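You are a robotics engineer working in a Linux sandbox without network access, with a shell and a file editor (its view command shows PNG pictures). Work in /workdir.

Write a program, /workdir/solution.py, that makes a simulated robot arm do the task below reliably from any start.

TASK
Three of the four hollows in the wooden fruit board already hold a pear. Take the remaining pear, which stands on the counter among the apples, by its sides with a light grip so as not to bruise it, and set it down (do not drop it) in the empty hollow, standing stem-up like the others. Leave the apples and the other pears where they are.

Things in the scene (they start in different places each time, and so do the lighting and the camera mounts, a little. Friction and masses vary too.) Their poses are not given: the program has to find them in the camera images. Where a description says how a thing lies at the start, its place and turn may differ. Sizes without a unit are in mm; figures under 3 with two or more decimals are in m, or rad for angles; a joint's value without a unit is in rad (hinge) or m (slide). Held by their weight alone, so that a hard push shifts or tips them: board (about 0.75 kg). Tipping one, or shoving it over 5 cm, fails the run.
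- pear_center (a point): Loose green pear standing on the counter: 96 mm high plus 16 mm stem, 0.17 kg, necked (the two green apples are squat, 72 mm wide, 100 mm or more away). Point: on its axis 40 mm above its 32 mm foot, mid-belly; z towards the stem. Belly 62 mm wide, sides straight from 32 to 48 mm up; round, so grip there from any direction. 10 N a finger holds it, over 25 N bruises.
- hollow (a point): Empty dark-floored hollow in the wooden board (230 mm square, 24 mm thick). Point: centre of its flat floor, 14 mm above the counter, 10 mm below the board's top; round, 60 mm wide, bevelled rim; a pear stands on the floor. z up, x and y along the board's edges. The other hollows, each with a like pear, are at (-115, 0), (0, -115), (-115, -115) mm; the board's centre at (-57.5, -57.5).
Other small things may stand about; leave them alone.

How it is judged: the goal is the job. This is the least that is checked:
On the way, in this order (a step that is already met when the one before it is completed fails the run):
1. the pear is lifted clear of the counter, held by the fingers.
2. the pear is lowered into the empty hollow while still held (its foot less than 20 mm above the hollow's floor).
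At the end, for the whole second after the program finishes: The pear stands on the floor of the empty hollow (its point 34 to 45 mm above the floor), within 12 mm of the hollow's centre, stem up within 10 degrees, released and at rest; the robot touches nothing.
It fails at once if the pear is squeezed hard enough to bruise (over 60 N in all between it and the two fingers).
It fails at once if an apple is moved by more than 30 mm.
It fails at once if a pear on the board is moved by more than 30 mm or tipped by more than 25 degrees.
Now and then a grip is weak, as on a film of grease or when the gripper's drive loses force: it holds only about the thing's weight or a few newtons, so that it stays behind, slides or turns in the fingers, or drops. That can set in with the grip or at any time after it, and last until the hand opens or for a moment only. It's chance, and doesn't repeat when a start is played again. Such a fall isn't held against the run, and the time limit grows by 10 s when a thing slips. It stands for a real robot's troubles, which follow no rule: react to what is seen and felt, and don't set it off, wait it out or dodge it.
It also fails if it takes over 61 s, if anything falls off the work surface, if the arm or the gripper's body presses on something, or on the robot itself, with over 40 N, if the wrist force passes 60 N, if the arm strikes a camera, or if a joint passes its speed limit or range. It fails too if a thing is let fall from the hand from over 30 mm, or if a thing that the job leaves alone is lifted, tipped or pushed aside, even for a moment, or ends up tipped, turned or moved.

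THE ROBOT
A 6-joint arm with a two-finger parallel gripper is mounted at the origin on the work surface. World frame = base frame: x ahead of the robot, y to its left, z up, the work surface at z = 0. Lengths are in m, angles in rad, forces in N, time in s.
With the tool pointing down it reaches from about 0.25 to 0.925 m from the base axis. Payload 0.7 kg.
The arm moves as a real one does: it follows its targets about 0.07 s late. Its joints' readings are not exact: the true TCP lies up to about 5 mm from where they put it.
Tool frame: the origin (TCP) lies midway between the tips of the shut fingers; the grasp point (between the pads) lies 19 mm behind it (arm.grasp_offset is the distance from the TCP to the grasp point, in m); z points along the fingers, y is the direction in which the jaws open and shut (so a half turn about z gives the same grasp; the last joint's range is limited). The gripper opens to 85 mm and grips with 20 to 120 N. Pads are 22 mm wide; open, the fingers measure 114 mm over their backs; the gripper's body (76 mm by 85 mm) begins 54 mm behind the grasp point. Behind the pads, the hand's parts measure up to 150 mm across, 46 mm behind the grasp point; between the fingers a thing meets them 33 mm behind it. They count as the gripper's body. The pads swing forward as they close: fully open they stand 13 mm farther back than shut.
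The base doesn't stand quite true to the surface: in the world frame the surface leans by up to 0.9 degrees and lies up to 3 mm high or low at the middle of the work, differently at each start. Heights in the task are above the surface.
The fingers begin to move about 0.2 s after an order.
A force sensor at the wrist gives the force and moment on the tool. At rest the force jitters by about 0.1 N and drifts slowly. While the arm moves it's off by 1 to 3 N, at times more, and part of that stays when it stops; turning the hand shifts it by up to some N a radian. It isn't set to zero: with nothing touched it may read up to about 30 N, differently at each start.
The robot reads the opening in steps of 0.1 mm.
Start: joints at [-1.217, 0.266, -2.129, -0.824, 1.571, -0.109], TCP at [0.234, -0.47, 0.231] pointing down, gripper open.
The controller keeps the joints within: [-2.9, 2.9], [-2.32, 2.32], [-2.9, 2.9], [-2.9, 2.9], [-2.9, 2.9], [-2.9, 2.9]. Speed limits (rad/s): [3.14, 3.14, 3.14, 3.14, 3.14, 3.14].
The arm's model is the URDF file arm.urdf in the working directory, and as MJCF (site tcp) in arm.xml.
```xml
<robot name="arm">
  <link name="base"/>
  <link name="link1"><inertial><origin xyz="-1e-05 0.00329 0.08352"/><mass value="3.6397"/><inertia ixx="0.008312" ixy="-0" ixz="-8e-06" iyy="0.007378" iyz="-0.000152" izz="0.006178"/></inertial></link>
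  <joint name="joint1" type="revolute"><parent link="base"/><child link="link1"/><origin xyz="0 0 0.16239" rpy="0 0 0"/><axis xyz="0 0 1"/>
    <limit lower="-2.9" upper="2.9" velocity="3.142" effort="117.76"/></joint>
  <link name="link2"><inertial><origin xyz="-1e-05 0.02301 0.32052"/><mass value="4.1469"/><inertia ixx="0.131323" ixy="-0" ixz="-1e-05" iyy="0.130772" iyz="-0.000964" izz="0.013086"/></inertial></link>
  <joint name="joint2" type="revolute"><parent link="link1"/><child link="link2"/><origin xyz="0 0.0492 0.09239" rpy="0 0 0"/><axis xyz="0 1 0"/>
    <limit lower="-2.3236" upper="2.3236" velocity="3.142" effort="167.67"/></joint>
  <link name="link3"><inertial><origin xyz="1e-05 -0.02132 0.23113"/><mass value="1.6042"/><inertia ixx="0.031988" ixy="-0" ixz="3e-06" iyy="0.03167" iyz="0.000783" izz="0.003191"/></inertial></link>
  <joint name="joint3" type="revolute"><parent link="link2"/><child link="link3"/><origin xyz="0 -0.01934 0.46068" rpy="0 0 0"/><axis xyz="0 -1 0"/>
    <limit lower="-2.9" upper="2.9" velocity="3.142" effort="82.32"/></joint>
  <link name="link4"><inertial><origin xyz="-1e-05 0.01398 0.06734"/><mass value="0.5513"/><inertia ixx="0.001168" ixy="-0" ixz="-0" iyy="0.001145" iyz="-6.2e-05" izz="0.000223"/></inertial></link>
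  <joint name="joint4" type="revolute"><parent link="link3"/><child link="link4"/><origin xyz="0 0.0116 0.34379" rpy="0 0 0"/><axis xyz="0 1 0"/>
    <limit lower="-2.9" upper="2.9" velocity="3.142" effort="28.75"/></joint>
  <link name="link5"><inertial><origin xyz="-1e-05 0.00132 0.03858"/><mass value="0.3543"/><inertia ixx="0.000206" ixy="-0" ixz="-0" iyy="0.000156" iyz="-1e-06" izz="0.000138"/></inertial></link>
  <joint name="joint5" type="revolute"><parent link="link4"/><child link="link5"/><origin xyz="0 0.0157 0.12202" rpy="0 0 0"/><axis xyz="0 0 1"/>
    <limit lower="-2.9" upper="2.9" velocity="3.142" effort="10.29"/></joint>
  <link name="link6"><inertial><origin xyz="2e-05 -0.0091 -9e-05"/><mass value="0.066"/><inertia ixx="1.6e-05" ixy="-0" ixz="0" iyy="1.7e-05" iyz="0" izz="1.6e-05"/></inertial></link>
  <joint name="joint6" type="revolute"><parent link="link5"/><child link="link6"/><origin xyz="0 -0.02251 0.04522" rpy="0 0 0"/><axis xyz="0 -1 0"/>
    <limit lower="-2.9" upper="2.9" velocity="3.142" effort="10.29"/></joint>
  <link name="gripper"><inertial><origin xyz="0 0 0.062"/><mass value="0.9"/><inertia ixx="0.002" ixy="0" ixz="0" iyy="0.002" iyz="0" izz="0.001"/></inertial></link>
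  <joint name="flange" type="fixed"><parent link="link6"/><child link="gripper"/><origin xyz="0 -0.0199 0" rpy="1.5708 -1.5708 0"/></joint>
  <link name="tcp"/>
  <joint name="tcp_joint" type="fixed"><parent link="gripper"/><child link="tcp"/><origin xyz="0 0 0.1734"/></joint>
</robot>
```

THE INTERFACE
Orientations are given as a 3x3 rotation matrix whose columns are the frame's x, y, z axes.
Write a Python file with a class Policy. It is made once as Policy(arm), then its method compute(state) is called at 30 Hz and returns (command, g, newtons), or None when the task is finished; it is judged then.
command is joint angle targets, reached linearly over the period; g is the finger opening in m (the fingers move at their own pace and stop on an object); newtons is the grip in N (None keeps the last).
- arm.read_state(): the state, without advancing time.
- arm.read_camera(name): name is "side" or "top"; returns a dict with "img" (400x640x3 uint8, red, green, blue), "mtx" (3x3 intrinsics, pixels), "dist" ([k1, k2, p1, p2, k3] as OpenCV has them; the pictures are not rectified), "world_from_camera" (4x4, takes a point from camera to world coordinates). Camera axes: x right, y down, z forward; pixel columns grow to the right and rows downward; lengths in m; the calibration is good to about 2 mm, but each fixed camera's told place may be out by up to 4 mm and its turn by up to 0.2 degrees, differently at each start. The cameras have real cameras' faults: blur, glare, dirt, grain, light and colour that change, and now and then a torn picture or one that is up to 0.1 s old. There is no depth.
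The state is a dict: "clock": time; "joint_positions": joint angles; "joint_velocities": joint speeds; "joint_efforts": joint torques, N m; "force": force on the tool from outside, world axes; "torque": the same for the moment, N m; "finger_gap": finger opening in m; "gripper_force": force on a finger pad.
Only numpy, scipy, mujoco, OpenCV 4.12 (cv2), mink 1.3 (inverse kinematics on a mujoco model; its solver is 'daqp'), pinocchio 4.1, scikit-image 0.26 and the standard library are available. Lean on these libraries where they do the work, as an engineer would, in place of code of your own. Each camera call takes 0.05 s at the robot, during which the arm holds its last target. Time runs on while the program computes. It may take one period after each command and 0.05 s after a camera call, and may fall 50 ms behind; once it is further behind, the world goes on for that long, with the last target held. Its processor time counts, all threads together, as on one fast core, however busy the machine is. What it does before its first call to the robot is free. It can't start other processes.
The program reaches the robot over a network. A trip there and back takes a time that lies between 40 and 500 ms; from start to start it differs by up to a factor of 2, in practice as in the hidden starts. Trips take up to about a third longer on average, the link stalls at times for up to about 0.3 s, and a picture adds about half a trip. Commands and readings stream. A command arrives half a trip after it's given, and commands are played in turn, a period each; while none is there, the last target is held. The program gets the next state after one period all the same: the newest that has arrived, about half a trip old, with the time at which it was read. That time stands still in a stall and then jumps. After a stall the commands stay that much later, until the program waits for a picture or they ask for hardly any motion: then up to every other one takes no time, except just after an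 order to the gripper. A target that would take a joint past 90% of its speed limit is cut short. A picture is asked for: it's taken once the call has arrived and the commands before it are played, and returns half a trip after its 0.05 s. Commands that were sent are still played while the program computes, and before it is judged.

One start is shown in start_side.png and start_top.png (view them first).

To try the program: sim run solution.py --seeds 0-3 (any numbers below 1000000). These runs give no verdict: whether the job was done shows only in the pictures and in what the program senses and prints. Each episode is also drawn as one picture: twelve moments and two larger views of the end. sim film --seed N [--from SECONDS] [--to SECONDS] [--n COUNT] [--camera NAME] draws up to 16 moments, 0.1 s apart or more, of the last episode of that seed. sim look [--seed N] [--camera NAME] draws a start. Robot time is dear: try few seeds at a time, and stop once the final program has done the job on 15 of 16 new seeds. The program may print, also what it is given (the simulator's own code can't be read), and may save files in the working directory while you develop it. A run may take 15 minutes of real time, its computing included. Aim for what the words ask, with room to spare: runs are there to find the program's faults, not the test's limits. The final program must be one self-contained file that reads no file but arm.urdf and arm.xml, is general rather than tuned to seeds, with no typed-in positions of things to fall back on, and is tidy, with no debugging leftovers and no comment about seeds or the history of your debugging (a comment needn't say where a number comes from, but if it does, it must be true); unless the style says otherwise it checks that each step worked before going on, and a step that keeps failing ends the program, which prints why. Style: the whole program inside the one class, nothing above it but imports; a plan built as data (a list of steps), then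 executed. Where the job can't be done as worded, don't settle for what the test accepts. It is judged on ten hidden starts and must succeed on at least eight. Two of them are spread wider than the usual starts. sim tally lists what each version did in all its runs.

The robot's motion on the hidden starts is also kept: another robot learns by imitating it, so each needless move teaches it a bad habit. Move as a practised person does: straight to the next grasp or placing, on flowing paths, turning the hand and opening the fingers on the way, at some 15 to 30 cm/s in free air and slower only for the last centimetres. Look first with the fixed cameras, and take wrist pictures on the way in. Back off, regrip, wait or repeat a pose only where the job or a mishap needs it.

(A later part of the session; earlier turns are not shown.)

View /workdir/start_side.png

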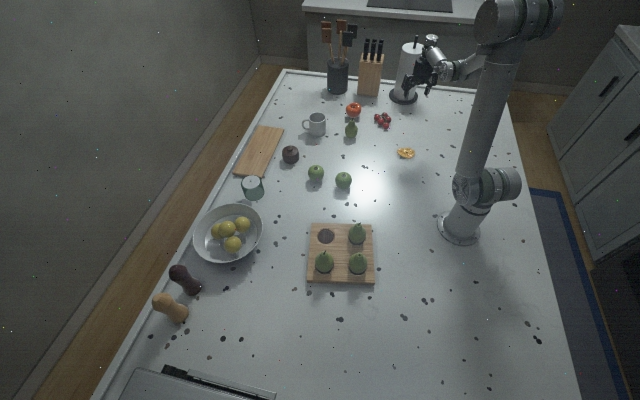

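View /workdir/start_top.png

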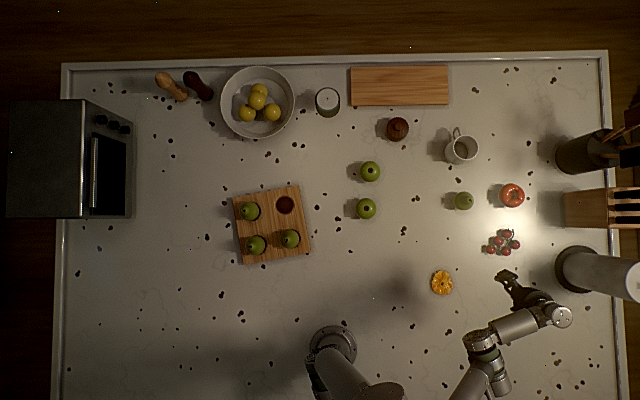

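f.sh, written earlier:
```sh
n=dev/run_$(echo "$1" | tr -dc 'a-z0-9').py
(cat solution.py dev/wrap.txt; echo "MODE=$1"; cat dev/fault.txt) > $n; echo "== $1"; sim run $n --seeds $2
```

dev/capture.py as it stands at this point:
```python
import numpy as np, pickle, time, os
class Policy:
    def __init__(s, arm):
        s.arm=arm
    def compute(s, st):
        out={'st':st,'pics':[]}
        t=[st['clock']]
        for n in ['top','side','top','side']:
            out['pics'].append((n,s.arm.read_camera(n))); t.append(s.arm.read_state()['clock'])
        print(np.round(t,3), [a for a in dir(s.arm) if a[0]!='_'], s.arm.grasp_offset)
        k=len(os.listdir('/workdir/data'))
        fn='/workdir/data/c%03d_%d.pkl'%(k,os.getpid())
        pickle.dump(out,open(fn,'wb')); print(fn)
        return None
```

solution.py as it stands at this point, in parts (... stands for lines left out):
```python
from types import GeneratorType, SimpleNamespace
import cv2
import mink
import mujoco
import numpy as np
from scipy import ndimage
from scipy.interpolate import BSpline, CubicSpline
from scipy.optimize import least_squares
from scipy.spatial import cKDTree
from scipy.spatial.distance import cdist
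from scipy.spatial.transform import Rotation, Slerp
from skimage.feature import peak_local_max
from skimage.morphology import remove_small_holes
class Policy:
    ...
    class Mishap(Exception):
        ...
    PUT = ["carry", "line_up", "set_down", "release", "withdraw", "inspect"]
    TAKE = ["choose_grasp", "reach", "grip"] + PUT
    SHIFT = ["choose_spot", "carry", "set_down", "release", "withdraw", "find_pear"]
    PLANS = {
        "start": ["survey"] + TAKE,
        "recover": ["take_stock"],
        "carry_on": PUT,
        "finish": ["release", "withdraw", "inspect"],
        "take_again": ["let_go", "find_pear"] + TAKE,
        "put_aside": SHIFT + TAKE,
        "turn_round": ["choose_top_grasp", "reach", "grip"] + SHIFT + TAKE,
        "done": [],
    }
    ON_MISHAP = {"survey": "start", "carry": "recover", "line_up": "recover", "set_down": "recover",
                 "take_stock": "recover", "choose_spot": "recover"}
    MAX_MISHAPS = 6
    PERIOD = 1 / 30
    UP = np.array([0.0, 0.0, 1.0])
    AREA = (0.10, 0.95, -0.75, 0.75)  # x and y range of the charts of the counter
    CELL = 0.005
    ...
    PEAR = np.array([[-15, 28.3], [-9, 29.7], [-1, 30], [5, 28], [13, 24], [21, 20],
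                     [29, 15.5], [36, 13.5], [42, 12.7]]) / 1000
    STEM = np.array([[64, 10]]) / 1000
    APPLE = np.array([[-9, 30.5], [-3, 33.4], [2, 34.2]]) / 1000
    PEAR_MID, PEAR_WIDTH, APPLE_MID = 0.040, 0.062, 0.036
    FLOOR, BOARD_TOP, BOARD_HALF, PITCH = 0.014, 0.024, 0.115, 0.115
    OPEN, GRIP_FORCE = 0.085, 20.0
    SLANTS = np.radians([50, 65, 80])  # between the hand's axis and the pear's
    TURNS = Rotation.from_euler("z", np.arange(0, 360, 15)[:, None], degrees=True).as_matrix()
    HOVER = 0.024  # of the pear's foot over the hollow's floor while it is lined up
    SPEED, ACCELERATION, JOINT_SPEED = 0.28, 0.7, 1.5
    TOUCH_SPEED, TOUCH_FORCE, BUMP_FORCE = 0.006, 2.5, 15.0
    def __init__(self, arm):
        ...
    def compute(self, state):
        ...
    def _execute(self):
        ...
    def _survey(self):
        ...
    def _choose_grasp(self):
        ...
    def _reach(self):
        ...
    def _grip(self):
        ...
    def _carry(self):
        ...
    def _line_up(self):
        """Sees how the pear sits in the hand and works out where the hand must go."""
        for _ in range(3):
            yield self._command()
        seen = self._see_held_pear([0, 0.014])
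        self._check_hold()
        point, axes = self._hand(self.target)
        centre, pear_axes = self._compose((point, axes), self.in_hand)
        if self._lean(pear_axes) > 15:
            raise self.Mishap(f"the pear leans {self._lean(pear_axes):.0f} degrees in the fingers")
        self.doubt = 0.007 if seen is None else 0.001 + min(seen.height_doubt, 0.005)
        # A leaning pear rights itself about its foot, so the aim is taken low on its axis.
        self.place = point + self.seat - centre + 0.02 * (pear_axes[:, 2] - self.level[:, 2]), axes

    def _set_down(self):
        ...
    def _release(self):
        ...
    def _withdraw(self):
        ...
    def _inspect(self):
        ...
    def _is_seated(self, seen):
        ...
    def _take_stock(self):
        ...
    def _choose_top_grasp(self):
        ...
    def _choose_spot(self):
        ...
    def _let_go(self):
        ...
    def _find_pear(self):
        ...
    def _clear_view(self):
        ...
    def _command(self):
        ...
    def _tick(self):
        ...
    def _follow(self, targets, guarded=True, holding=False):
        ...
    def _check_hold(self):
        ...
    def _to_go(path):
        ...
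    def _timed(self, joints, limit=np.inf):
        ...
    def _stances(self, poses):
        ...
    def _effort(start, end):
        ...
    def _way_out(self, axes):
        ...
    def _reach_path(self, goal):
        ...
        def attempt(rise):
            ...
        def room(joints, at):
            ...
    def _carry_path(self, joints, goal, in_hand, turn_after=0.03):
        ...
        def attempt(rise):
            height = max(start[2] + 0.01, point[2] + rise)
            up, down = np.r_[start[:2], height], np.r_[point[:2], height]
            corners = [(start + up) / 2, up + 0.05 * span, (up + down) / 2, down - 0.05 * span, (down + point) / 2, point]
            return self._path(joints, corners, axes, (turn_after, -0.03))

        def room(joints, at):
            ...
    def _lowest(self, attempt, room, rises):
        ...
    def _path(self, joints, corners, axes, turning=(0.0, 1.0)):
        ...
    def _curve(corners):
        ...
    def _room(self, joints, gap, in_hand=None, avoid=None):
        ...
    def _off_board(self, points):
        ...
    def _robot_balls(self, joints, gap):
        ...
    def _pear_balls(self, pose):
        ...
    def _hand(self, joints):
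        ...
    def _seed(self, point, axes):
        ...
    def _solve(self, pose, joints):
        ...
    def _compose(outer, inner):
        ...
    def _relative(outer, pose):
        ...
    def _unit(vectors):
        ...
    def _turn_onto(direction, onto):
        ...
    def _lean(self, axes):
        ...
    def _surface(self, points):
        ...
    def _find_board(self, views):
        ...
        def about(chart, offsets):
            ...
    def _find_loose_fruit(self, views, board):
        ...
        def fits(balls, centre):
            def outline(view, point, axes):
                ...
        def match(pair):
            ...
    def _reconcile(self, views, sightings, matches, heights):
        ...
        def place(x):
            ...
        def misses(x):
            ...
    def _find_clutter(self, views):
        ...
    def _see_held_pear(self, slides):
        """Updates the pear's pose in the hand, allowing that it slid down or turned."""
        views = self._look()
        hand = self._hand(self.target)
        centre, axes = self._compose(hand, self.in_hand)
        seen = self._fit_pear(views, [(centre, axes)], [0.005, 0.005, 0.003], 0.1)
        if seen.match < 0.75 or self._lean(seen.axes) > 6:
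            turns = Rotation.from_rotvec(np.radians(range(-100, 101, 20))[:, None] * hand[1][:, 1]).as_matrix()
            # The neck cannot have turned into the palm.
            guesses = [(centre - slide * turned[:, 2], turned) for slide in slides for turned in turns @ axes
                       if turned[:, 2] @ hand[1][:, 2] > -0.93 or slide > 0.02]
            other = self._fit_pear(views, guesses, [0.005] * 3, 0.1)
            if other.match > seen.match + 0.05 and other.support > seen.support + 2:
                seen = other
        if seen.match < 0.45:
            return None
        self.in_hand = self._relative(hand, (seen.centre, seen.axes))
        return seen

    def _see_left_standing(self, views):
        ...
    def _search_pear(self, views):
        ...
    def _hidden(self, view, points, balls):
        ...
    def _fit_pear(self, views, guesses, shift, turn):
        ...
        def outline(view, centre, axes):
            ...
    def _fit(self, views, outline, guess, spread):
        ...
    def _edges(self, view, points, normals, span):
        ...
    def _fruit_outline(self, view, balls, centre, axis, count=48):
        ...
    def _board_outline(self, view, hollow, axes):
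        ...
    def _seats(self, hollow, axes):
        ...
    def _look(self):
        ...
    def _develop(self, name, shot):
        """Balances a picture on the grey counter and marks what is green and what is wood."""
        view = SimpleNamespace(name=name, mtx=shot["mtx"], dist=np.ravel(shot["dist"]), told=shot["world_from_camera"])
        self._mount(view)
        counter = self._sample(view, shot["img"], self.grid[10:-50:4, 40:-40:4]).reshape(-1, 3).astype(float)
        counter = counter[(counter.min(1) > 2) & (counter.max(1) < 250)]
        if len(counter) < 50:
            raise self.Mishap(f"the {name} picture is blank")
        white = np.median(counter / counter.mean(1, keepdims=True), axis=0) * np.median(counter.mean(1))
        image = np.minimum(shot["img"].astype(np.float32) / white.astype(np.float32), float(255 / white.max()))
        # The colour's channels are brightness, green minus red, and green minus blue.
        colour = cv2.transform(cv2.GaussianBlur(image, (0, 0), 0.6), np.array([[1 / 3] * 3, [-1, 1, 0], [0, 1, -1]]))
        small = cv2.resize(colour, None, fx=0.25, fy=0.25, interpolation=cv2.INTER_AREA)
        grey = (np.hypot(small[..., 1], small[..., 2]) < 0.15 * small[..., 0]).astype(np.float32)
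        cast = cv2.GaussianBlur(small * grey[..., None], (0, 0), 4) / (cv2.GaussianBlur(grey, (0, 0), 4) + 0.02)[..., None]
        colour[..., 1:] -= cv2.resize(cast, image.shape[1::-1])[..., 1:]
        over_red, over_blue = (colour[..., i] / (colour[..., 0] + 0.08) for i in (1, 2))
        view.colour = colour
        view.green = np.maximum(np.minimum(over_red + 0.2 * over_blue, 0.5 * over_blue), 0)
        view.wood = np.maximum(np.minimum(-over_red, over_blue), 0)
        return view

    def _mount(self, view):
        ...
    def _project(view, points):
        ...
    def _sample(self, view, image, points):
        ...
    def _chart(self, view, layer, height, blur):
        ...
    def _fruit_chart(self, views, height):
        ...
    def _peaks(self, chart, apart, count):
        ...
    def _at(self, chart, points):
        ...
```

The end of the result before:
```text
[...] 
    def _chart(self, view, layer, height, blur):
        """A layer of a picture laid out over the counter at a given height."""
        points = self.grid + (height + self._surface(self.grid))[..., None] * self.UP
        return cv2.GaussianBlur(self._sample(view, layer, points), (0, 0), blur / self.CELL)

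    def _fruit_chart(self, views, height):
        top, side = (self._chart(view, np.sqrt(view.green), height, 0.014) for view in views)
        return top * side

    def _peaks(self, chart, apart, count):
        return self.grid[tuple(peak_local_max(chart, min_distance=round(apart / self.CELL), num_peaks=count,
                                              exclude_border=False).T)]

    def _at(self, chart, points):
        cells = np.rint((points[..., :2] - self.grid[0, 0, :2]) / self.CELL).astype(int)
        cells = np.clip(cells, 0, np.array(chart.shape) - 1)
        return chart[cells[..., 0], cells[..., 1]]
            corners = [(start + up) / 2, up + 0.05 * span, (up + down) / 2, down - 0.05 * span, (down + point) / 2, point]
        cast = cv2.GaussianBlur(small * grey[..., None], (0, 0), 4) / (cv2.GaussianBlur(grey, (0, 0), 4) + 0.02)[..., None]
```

```bash
cd /workdir; python - <<'E'
exec(open('dev/ed.py').read())
rep('''                seen = other
''','''                other.height_doubt += abs(other.centre[2] - seen.centre[2])
                seen = other
''')
rep("min(seen.height_doubt, 0.005)","min(seen.height_doubt, 0.007)")
rep("corners = [(start + up) / 2, up + 0.05 * span, (up + down) / 2, down - 0.05 * span, (down + point) / 2, point]","corners = [(start + up) / 2, up + 0.05 * span, (up + down) / 2,\n                       down - 0.05 * span, (down + point) / 2, point]")
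rep("cast = cv2.GaussianBlur(small * grey[..., None], (0, 0), 4) / (cv2.GaussianBlur(grey, (0, 0), 4) + 0.02)[..., None]","cast = cv2.GaussianBlur(small * grey[..., None], (0, 0), 4)\n        cast /= cv2.GaussianBlur(grey, (0, 0), 4)[..., None] + 0.02")
save()
w=open('dev/wrap.txt').read()
w=w.replace("    def compute(s, st):","""    def _set_down(s):
        yield from super()._set_down()
        print('  touch at %.1f doubt %.1f'%((s._hand(s.state['joint_positions'])[0][2]-s.place[0][2])*1e3,s.doubt*1e3))
    def compute(s, st):""")
w=w.replace("            fn=","            print('  max pad force %.1f'%max(x[1]['gripper_force'] for x in s.log))\n            fn=")
open('dev/wrap.txt','w').write(w)
E
rm logs/*; cat solution.py dev/wrap.txt > dev/run.py; sim run dev/run.py --seeds 100-111 | grep -v -e drawn -e printed -e logs/ | sed 's/(forces.*limit)//'
```

```text
seed 100: ran (10.88 s, 0.33 s of it while the program computed)
  peaks : {'wrist_N': 7.35, 'joint_speed': 0.47}
      fit line_up 1 match 0.82 n 47 lean 1 dz 1.2 from seat [ 1.5 -0.3 24.4]
      touch at 0.6 doubt 2.2
      fit inspect 1 match 0.80 n 96 lean 1 dz 0.7 from seat [ 0.5  0.6 -0.2]
    The pear stands in the hollow.
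    survey 0.0 | choose_grasp 0.4 | reach 0.4 | grip 3.4 | carry 3.8 | line_up 6.0 | set_down 6.5 | release 7.8 | withdraw 8.2 | inspect 9.1 end 9.1
      max pad force 22.9
seed 101: ran (13.12 s, 0.33 s of it while the program computed)
  peaks : {'wrist_N': 15.07, 'joint_speed': 0.41}
      fit line_up 1 match 0.87 n 39 lean 2 dz 1.7 from seat [-0.  -4.5 24.7]
      touch at -1.3 doubt 2.7
      fit inspect 1 match 0.78 n 74 lean 2 dz 0.8 from seat [ 0.6  1.1 -0.8]
    The pear stands in the hollow.
    survey 0.0 | choose_grasp 0.4 | reach 0.4 | grip 3.0 | carry 3.4 | line_up 7.0 | set_down 7.7 | release 9.7 | withdraw 10.2 | inspect 11.2 end 11.2
      max pad force 22.3
seed 102: ran (11.12 s, 0.31 s of it while the program computed)
  peaks : {'wrist_N': 5.95, 'joint_speed': 0.26}
      fit line_up 1 match 0.83 n 48 lean 1 dz 1.1 from seat [ 3.6  0.8 24.5]
      touch at 0.3 doubt 2.1
      fit inspect 1 match 0.84 n 96 lean 1 dz 0.7 from seat [-0.2  0.1  0. ]
    The pear stands in the hollow.
    survey 0.0 | choose_grasp 0.3 | reach 0.3 | grip 3.6 | carry 4.1 | line_up 6.3 | set_down 6.9 | release 8.1 | withdraw 8.5 | inspect 9.4 end 9.4
      max pad force 22.3
seed 103: ran (12.97 s, 0.45 s of it while the program computed)
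  peaks : {'wrist_N': 7.63, 'joint_speed': 0.31}
      fit line_up 1 match 0.71 n 49 lean 1 dz 1.8 from seat [ 3.4 -0.2 24. ]
      fit line_up 18 match 0.76 n 49 lean 10 dz 1.3 from seat [ 3.2  1.  24.8]
      touch at -1.3 doubt 3.1
      fit inspect 1 match 0.68 n 84 lean 1 dz 0.8 from seat [-1.4  2.8 -0.4]
    The pear stands in the hollow.
    survey 0.0 | choose_grasp 0.4 | reach 0.4 | grip 3.7 | carry 4.2 | line_up 7.5 | set_down 8.1 | release 9.8 | withdraw 10.2 | inspect 11.2 end 11.2
      max pad force 22.8
seed 104: ran (10.74 s, 0.24 s of it while the program computed)
  peaks : {'wrist_N': 6.92, 'joint_speed': 0.35}
      fit line_up 1 match 0.82 n 49 lean 1 dz 1.2 from seat [-2.2 -0.1 21.6]
      touch at -2.0 doubt 2.2
      fit inspect 1 match 0.73 n 96 lean 1 dz 0.7 from seat [ 0.5  1.  -0.1]
    The pear stands in the hollow.
    survey 0.0 | choose_grasp 0.3 | reach 0.3 | grip 3.0 | carry 3.5 | line_up 5.7 | set_down 6.1 | release 7.7 | withdraw 8.1 | inspect 9.0 end 9.0
      max pad force 22.5
seed 105: ran (12.18 s, 0.43 s of it while the program computed)
  peaks : {'wrist_N': 7.11, 'joint_speed': 0.48}
      fit line_up 1 match 0.87 n 30 lean 2 dz 3.0 from seat [ 2.9  0.1 24.2]
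      touch at 0.7 doubt 4.0
      fit inspect 1 match 0.85 n 64 lean 1 dz 0.9 from seat [ 1.   0.9 -0.2]
    The pear stands in the hollow.
    survey 0.0 | choose_grasp 0.4 | reach 0.4 | grip 3.5 | carry 4.0 | line_up 6.9 | set_down 7.5 | release 9.0 | withdraw 9.4 | inspect 10.3 end 10.3
      max pad force 23.1
seed 106: ran (11.6 s, 0.34 s of it while the program computed)
  peaks : {'wrist_N': 14.73, 'joint_speed': 0.48}
      fit line_up 1 match 0.84 n 33 lean 3 dz 2.8 from seat [-1.4 -3.7 24.6]
      touch at 3.4 doubt 3.8
      fit inspect 1 match 0.82 n 54 lean 2 dz 0.9 from seat [-1.1 -1.1 -0.2]
    The pear stands in the hollow.
    survey 0.0 | choose_grasp 0.3 | reach 0.3 | grip 2.5 | carry 3.1 | line_up 6.9 | set_down 7.6 | release 8.6 | withdraw 8.9 | inspect 9.9 end 9.9
      max pad force 22.2
seed 107: ran (11.83 s, 0.43 s of it while the program computed)
  peaks : {'wrist_N': 12.77, 'joint_speed': 0.28}
      fit line_up 1 match 0.74 n 52 lean 3 dz 1.5 from seat [ 2.6 -6.1 22.8]
      fit line_up 18 match 0.77 n 52 lean 12 dz 1.3 from seat [ 2.6 -5.  25.3]
      touch at -0.1 doubt 2.5
      fit inspect 1 match 0.82 n 68 lean 2 dz 0.8 from seat [-0.1  0.2 -0.3]
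    The pear stands in the hollow.
    survey 0.0 | choose_grasp 0.3 | reach 0.3 | grip 3.6 | carry 4.2 | line_up 6.8 | set_down 7.4 | release 8.8 | withdraw 9.2 | inspect 10.1 end 10.1
      max pad force 22.4
seed 108: ran (11.09 s, 0.28 s of it while the program computed)
  peaks : {'wrist_N': 10.16, 'joint_speed': 0.26}
      fit line_up 1 match 0.83 n 31 lean 3 dz 1.8 from seat [ 3.2 -3.7 25. ]
      touch at 1.3 doubt 2.8
      fit inspect 1 match 0.83 n 85 lean 0 dz 0.8 from seat [ 0.1  1.4 -0.2]
    The pear stands in the hollow.
    survey 0.0 | choose_grasp 0.4 | reach 0.4 | grip 3.8 | carry 4.2 | line_up 6.2 | set_down 6.7 | release 7.9 | withdraw 8.3 | inspect 9.2 end 9.2
      max pad force 22.2
seed 109: ran (12.18 s, 0.33 s of it while the program computed)
  peaks : {'wrist_N': 14.17, 'joint_speed': 0.26}
      fit line_up 1 match 0.85 n 56 lean 2 dz 1.2 from seat [-4.2  4.  26.1]
      touch at -0.3 doubt 2.2
      fit inspect 1 match 0.83 n 96 lean 0 dz 0.7 from seat [-0.2 -0.8 -0.3]
    The pear stands in the hollow.
    survey 0.0 | choose_grasp 0.5 | reach 0.5 | grip 3.2 | carry 3.7 | line_up 6.8 | set_down 7.4 | release 8.9 | withdraw 9.4 | inspect 10.3 end 10.3
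      max pad force 22.3
seed 110: ran (11.45 s, 0.34 s of it while the program computed)
  peaks : {'wrist_N': 16.64, 'joint_speed': 0.25}
      fit line_up 1 match 0.83 n 39 lean 4 dz 1.7 from seat [-4.1 -3.3 25.4]
      touch at 3.4 doubt 2.7
      fit inspect 1 match 0.81 n 54 lean 2 dz 0.9 from seat [-0.5 -1.   0.6]
    The pear stands in the hollow.
    survey 0.0 | choose_grasp 0.4 | reach 0.4 | grip 3.6 | carry 4.0 | line_up 6.9 | set_down 7.5 | release 8.3 | withdraw 8.7 | inspect 9.7 end 9.7
      max pad force 22.3
seed 111: ran (12.62 s, 0.42 s of it while the program computed)
  peaks : {'wrist_N': 6.66, 'joint_speed': 0.39}
      fit line_up 1 match 0.70 n 51 lean 2 dz 1.9 from seat [  2.6 -11.8  25.5]
      fit line_up 18 match 0.73 n 51 lean 7 dz 1.9 from seat [  3.1 -11.3  28.4]
      touch at -1.1 doubt 2.9
      fit inspect 1 match 0.73 n 96 lean 2 dz 0.7 from seat [-0.9  0.9 -0.5]
    The pear stands in the hollow.
    survey 0.0 | choose_grasp 0.4 | reach 0.4 | grip 2.9 | carry 3.3 | line_up 7.1 | set_down 7.7 | release 9.4 | withdraw 9.9 | inspect 10.8 end 10.8
      max pad force 22.4
12 run
```

```bash
cd /workdir; sed -i 's/0.001 + min(seen.height_doubt/0.0018 + min(seen.height_doubt/; s/seen.match + 0.05 and/seen.match + 0.06 and/' solution.py
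cat > dev/wide.py <<'E'
exec(open('dev/tp.py').read().split('tiles=[]')[0])
np.set_printoptions(precision=2)
DD=D+[{'st':D[0]['st'],'pics':[(x[1],x[2]) for x in pickle.load(open(f,'rb'))['shots'][:2]]} for f in glob.glob('logs/*')]
M=[]
for d in DD:
    P=Policy(A(d));V=P._look();B=P._find_board(V);p,ap=P._find_loose_fruit(V,B[0])
    alt=[P._fit([v],lambda v,c,a:P._fruit_outline(v,P.APPLE,c,a[:,2]),(f.centre,np.eye(3)),[.02,.02,0,0,0,0]).match for v,f in zip(V,p)]
    pa=[np.mean([P._fit([v],lambda v,c,a:P._fruit_outline(v,P.PEAR,c,a[:,2]),(f.centre,np.eye(3)),[.02,.02,0,0,0,0]).match-f.match for v,f in zip(V,a)]) for a in ap]
    M.append([B[0].match,B[1].match,p[0].match,p[1].match,np.mean([f.match for f in p])-np.mean(alt),-max(pa),len(ap),*p[0].centre[:2],*B[0].centre[:2]])
print(np.min(M,0),np.max(M,0))
rng=np.random.default_rng(1);d=D[0];P=Policy(A(d));P.home=P.target=d['st']['joint_positions'];P.level=np.eye(3);P.clutter=cKDTree(np.zeros((0,3)));R=[]
while len(R)<150:
    bc=np.r_[rng.uniform(.33,.7),rng.uniform(.05,.5),.014];P.board_axes=Rotation.from_euler('z',rng.uniform(0,7)).as_matrix();P.hollow=bc+P.board_axes@[.0575,.0575,0];P.seat=P.hollow+[0,0,.04]
    p=np.r_[rng.uniform(.28,.78),rng.uniform(-.55,.05),.04];ap=[]
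    for k in range(2):
        t=rng.uniform(0,7);ap.append(p+rng.uniform(.1,.16)*np.r_[np.cos(t),np.sin(t),0])
    if np.linalg.norm(ap[0]-ap[1])<.09 or P._off_board(np.array([p,*ap])*[1,1,0]).min()<.045: continue
    P.pear=p,np.eye(3);P.others=np.vstack([P._pear_balls((s,np.eye(3))) for s in P._seats(P.hollow,P.board_axes)]+[np.r_[a[:2],.036,.04] for a in ap])
    t=time.process_time()
    try:
        P._choose_grasp();T=[np.array(P._timed(x.joints)) for x in (P.reach_path,P.carry_path)]
        R.append([P.reach_path.room*1e3,P.carry_path.room*1e3,time.process_time()-t,max(np.abs(np.diff(x,axis=0)).max()*30 for x in T),max(np.abs(x).max() for x in T),len(T[0])/30,len(T[1])/30])
    except P.Mishap: print('fail',p,P.hollow,P.board_axes[:,0]);R.append([np.nan]*7)
print(np.nanpercentile(R,[0,5,50,100],axis=0))
E
OMP_NUM_THREADS=1 python dev/wide.py
```

```text
[ 0.7   0.63  0.47  0.6   0.33  0.05  2.    0.35 -0.38  0.39  0.04] [0.86 0.86 0.95 0.88 0.58 0.53 2.   0.71 0.01 0.63 0.4 ]
fail [ 0.3  -0.49  0.04] [0.27 0.16 0.01] [-0.43  0.9   0.  ]
[[ 3.26  3.26  0.06  0.64  2.13  1.47  1.43]
 [ 7.14  8.43  0.07  0.77  2.13  1.61  1.85]
 [26.86 21.63  0.12  1.3   2.31  2.33  3.13]
 [31.57 26.17  1.3   1.55  2.73  3.43  4.83]]
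```

```bash
cd /workdir; rm logs/*; f(){ bash dev/f.sh "$1" $2 | grep -v -e drawn -e printed -e logs/ -e 'fit find' | sed 's/(forces.*limit)//'; }; f "('drop',52,12)" 100,102,104,108; f "('drop',12,12)" 109,110
```

```text
== ('drop',52,12)
seed 100: ran (13.52 s, 0.6 s of it while the program computed)
  peaks : {'wrist_N': 6.45, 'joint_speed': 0.47}
      fit line_up 1 match 0.69 n 50 lean 2 dz 1.2 from seat [-1.6  4.2 13.6]
      fit line_up 18 match 0.73 n 52 lean 1 dz 1.2 from seat [-1.4  3.8 11.9]
    6.5 s, line_up: the pear slipped in the fingers
      fit take_stock 1 match 0.72 n 46 lean 2 dz 1.2 from seat [ 0.8 -1.7  4.3]
      fit take_stock 51 match 0.81 n 48 lean 2 dz 1.2 from seat [ 1.  -2.2  0.8]
      fit line_up 1 match 0.86 n 47 lean 1 dz 1.1 from seat [ 0.  -0.2 23.6]
      touch at 1.1 doubt 2.9
      fit inspect 1 match 0.77 n 96 lean 1 dz 0.7 from seat [ 2.  -0.2 -0.2]
    The pear stands in the hollow.
    survey 0.0 | choose_grasp 0.4 | reach 0.4 | grip 3.3 | carry 3.8 | line_up 5.9 | take_stock 6.5 | carry 7.2 | line_up 8.5 | set_down 9.1 | release 10.4 | withdraw 10.8 | inspect 11.7 end 11.7
      max pad force 22.6
seed 102: ran (13.87 s, 0.4 s of it while the program computed)
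  peaks : {'wrist_N': 11.39, 'joint_speed': 0.35}
      fit line_up 1 match 0.48 n 48 lean 3 dz 1.9 from seat [ 2.7  4.4 11.6]
      fit line_up 18 match 0.84 n 43 lean 1 dz 1.3 from seat [ 6.7 -1.9 -3.9]
    6.8 s, line_up: the pear slipped in the fingers
      fit take_stock 1 match 0.86 n 45 lean 2 dz 1.2 from seat [5.2 0.4 0. ]
      fit line_up 1 match 0.84 n 46 lean 5 dz 1.2 from seat [-1.3 -1.4 20.6]
      touch at 0.2 doubt 3.0
      fit inspect 1 match 0.83 n 96 lean 1 dz 0.7 from seat [-1.4  0.6  0. ]
    The pear stands in the hollow.
    survey 0.0 | choose_grasp 0.3 | reach 0.3 | grip 3.6 | carry 4.0 | line_up 6.3 | take_stock 6.8 | carry 7.5 | line_up 8.8 | set_down 9.3 | release 10.6 | withdraw 11.0 | inspect 12.0 end 12.0
      max pad force 21.9
seed 104: ran (13.25 s, 0.36 s of it while the program computed)
  peaks : {'wrist_N': 6.91, 'joint_speed': 0.35}
      fit line_up 1 match 0.63 n 49 lean 2 dz 1.5 from seat [-2.5  1.8  9.9]
      fit line_up 18 match 0.78 n 48 lean 3 dz 1.3 from seat [-2.1 -1.   2.4]
    6.2 s, line_up: the pear slipped in the fingers
      fit take_stock 1 match 0.78 n 46 lean 3 dz 1.3 from seat [-0.5 -3.1 -1.7]
      fit line_up 1 match 0.78 n 46 lean 1 dz 1.3 from seat [-0.  -0.7 23.4]
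      touch at -2.3 doubt 3.1
      fit inspect 1 match 0.75 n 95 lean 1 dz 0.7 from seat [-0.3  1.2 -0.6]
    The pear stands in the hollow.
    survey 0.0 | choose_grasp 0.3 | reach 0.3 | grip 3.0 | carry 3.5 | line_up 5.7 | take_stock 6.2 | carry 6.8 | line_up 7.9 | set_down 8.4 | release 10.2 | withdraw 10.6 | inspect 11.5 end 11.5
      max pad force 22.3
seed 108: ran (14.22 s, 0.43 s of it while the program computed)
  peaks : {'wrist_N': 10.17, 'joint_speed': 0.31}
      fit line_up 1 match 0.69 n 40 lean 3 dz 2.3 from seat [-1.9  7.2 18.5]
      fit line_up 18 match 0.83 n 43 lean 4 dz 1.6 from seat [ 1.4 -2.5  0.6]
    6.8 s, line_up: the pear slipped in the fingers
      fit take_stock 1 match 0.81 n 45 lean 5 dz 1.4 from seat [ 1.8 -3.  -1.6]
      fit line_up 1 match 0.78 n 38 lean 2 dz 2.8 from seat [ 0.5  0.6 24. ]
      touch at -0.2 doubt 4.6
      fit inspect 1 match 0.86 n 64 lean 1 dz 0.8 from seat [-1.4 -2.5 -0.3]
    The pear stands in the hollow.
    survey 0.0 | choose_grasp 0.4 | reach 0.4 | grip 3.8 | carry 4.2 | line_up 6.2 | take_stock 6.8 | carry 7.5 | line_up 8.6 | set_down 9.2 | release 11.0 | withdraw 11.4 | inspect 12.4 end 12.4
      max pad force 21.9
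4 run
== ('drop',12,12)
seed 109: ran (21.97 s, 3.39 s of it while the program computed)
  peaks : {'wrist_N': 4.01, 'joint_speed': 0.26}
    5.0 s, carry: the pear slipped in the fingers
    10.7 s, choose_top_grasp: the pear lies where the fingers have no room
    12.8 s, choose_top_grasp: the pear lies where the fingers have no room
    15.4 s, choose_top_grasp: the pear lies where the fingers have no room
    17.5 s, choose_top_grasp: the pear lies where the fingers have no room
    18.9 s, choose_top_grasp: the pear lies where the fingers have no room
    20.4 s, choose_top_grasp: the pear lies where the fingers have no room
    Giving up after 7 failed steps, the last being choose_top_grasp.
    survey 0.0 | choose_grasp 0.5 | reach 0.5 | grip 3.1 | carry 3.6 | take_stock 5.0 | let_go 5.4 | release 5.4 | find_pear 6.2 | choose_grasp 10.7 | choose_top_grasp 10.7 | let_go 10.7 | release 10.7 | find_pear 10.8 | choose_grasp 12.8 | choose_top_grasp 12.8 | let_go 12.8 | release 12.8 | find_pear 13.1 | choose_grasp 15.4 | choose_top_grasp 15.4 | let_go 15.4 | release 15.4 | find_pear 15.7 | choose_grasp 17.5 | choose_top_grasp 17.5 | let_go 17.5 | release 17.5 | find_pear 17.8 | choose_grasp 18.9 | choose_top_grasp 18.9 | let_go 18.9 | release 18.9 | find_pear 19.2 | choose_grasp 20.4 | choose_top_grasp 20.4 end 19.2
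      max pad force 23.0
seed 110: ran (37.79 s, 1.51 s of it while the program computed)
  peaks : {'wrist_N': 17.32, 'joint_speed': 0.47}
    5.5 s, carry: the pear slipped in the fingers
      touch at -0.4 doubt 6.0
      fit line_up 1 match 0.80 n 44 lean 5 dz 1.6 from seat [ 2.1 -2.9 25.7]
      touch at -1.6 doubt 3.4
      fit inspect 1 match 0.79 n 79 lean 3 dz 0.8 from seat [-1.5  0.6 -0.4]
    The pear stands in the hollow.
    survey 0.0 | choose_grasp 0.4 | reach 0.4 | grip 3.6 | carry 4.0 | take_stock 5.5 | let_go 5.8 | release 5.8 | find_pear 6.6 | choose_grasp 11.4 | choose_top_grasp 11.4 | reach 11.4 | grip 14.6 | choose_spot 15.0 | carry 15.0 | set_down 17.6 | release 19.6 | withdraw 20.1 | find_pear 21.0 | choose_grasp 25.1 | reach 25.1 | grip 28.5 | carry 29.2 | line_up 32.2 | set_down 32.9 | release 34.6 | withdraw 35.0 | inspect 36.0 end 36.0
      max pad force 24.9
2 run
```

```bash
cd /workdir; ls -t pics/film*_109.png | head -1 | xargs -I{} cp {} pics/x.png; for f in logs/*; do python -c "
import pickle,sys;L=pickle.load(open('$f','rb'));print('$f',L['log'][-1][1]['clock'],[(s,round(st['clock'],2),round(st['gripper_force'],1),round(st['finger_gap'],4)) for s,st,r in L['log'] if st['gripper_force']>23.8][::6])"; done
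```

View /workdir/pics/x.png

```text
logs/r1799225765_16203.pkl 11.7333 []
logs/r1799225765_16206.pkl 11.9667 []
logs/r1799225765_16207.pkl 11.525 []
logs/r1799225765_16208.pkl 12.375 []
logs/r1799225788_20411.pkl 19.2333 []
logs/r1799225788_20412.pkl 35.9917 [('grip', 29.16, 24.9, 0.0608), ('carry', 29.36, 24.7, 0.0608), ('carry', 29.56, 24.9, 0.0608), ('carry', 29.76, 24.5, 0.0608), ('carry', 29.97, 24.5, 0.0608), ('carry', 30.17, 24.5, 0.0608), ('carry', 30.36, 24.5, 0.0608), ('carry', 30.56, 24.5, 0.0608), ('carry', 30.77, 24.5, 0.0608), ('carry', 30.96, 24.5, 0.0608), ('carry', 31.17, 24.5, 0.0608), ('carry', 31.37, 24.5, 0.0608), ('carry', 31.56, 24.5, 0.0608), ('carry', 31.76, 24.6, 0.0608), ('carry', 31.96, 24.6, 0.0608), ('carry', 32.17, 24.5, 0.0608), ('set_down', 32.92, 24.5, 0.0608), ('set_down', 33.12, 24.5, 0.0608), ('set_down', 33.32, 24.6, 0.0608), ('set_down', 33.52, 24.6, 0.0608), ('set_down', 33.72, 24.6, 0.0608), ('set_down', 33.92, 24.6, 0.0608), ('set_down', 34.12, 24.6, 0.0608), ('set_down', 34.32, 24.6, 0.0608), ('set_down', 34.52, 24.6, 0.0608), ('release', 34.72, 24.3, 0.0608), ('release', 34.92, 24.2, 0.0608)]
```

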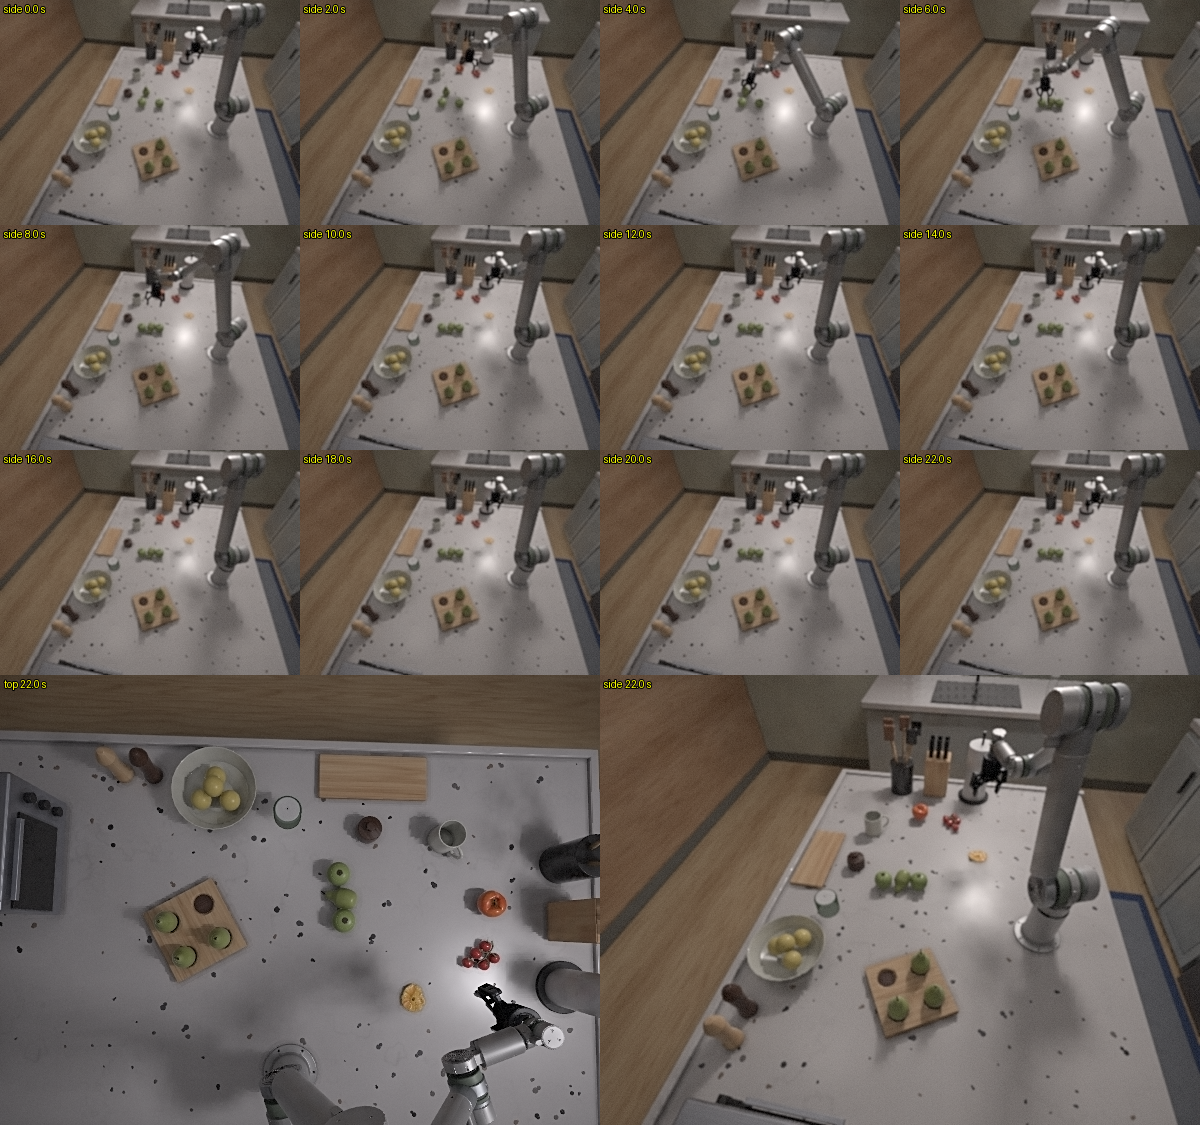

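```bash
cd /workdir; sim run solution.py --seeds 2000-2015 > dev/final.txt; grep -v -e drawn -e printed dev/final.txt | sed 's/(forces.*limit)//'; python - <<'E'
import re,cv2,numpy as np
fs=re.findall(r'picture: (\S+)',open('/workdir/dev/final.txt').read());T=[]
for f in fs:
    im=cv2.imread(f);a=im[675:];t=np.hstack([a[70:330,90:480],a[110:370,760:1010]]).astype(float)
    t=np.clip(t*125/t.mean(),0,255).astype(np.uint8);cv2.putText(t,f[-8:-4],(5,250),0,.6,(0,0,255),2);T.append(t)
T+=[0*T[0]]*2
cv2.imwrite('/workdir/pics/x.png',np.vstack([np.hstack(T[i:i+3]) for i in range(0,18,3)]))
E
```

View /workdir/pics/x.png

```text
seed 2000: ran (11.65 s, 0.41 s of it while the program computed)
  peaks : {'wrist_N': 11.44, 'joint_speed': 0.38}
    10.1 s, withdraw: the hand cannot back away from the pear
    10.1 s, let_go: the hand cannot back away from the pear
    10.1 s, let_go: the hand cannot back away from the pear
    10.2 s, let_go: the hand cannot back away from the pear
    10.2 s, let_go: the hand cannot back away from the pear
    10.2 s, let_go: the hand cannot back away from the pear
    10.3 s, let_go: the hand cannot back away from the pear
    Giving up after 7 failed steps, the last being let_go.
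seed 2001: ran (11.34 s, 0.28 s of it while the program computed)
  peaks : {'wrist_N': 8.88, 'joint_speed': 0.47}
    The pear stands in the hollow.
seed 2002: ran (11.3 s, 0.32 s of it while the program computed)
  peaks : {'wrist_N': 12.0, 'joint_speed': 0.48}
    The pear stands in the hollow.
seed 2003: ran (12.18 s, 0.27 s of it while the program computed)
  peaks : {'wrist_N': 7.77, 'joint_speed': 0.46}
    The pear stands in the hollow.
seed 2004: ran (13.01 s, 0.4 s of it while the program computed)
  peaks : {'wrist_N': 11.37, 'joint_speed': 0.26}
    The pear stands in the hollow.
seed 2005: ran (12.03 s, 0.34 s of it while the program computed)
  peaks : {'wrist_N': 6.11, 'joint_speed': 0.36}
    The pear stands in the hollow.
seed 2006: ran (11.51 s, 0.29 s of it while the program computed)
  peaks : {'wrist_N': 12.67, 'joint_speed': 0.32}
    The pear stands in the hollow.
seed 2007: ran (11.62 s, 0.34 s of it while the program computed)
  peaks : {'wrist_N': 10.86, 'joint_speed': 0.34}
    The pear stands in the hollow.
seed 2008: ran (10.1 s, 0.28 s of it while the program computed)
  peaks : {'wrist_N': 7.21, 'joint_speed': 0.41}
    The pear stands in the hollow.
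seed 2009: ran (11.56 s, 0.29 s of it while the program computed)
  peaks : {'wrist_N': 15.68, 'joint_speed': 0.33}
    The pear stands in the hollow.
seed 2010: ran (11.79 s, 0.32 s of it while the program computed)
  peaks : {'wrist_N': 11.37, 'joint_speed': 0.24}
    The pear stands in the hollow.
seed 2011: ran (11.2 s, 0.29 s of it while the program computed)
  peaks : {'wrist_N': 8.91, 'joint_speed': 0.26}
    The pear stands in the hollow.
seed 2012: ran (11.27 s, 0.33 s of it while the program computed)
  peaks : {'wrist_N': 9.99, 'joint_speed': 0.38}
    The pear stands in the hollow.
seed 2013: ran (12.97 s, 0.3 s of it while the program computed)
  peaks : {'wrist_N': 16.42, 'joint_speed': 0.46}
    The pear stands in the hollow.
seed 2014: ran (11.87 s, 0.3 s of it while the program computed)
  peaks : {'wrist_N': 13.12, 'joint_speed': 0.26}
    The pear stands in the hollow.
seed 2015: ran (11.62 s, 0.27 s of it while the program computed)
  peaks : {'wrist_N': 11.03, 'joint_speed': 0.43}
    The pear stands in the hollow.
16 run
```

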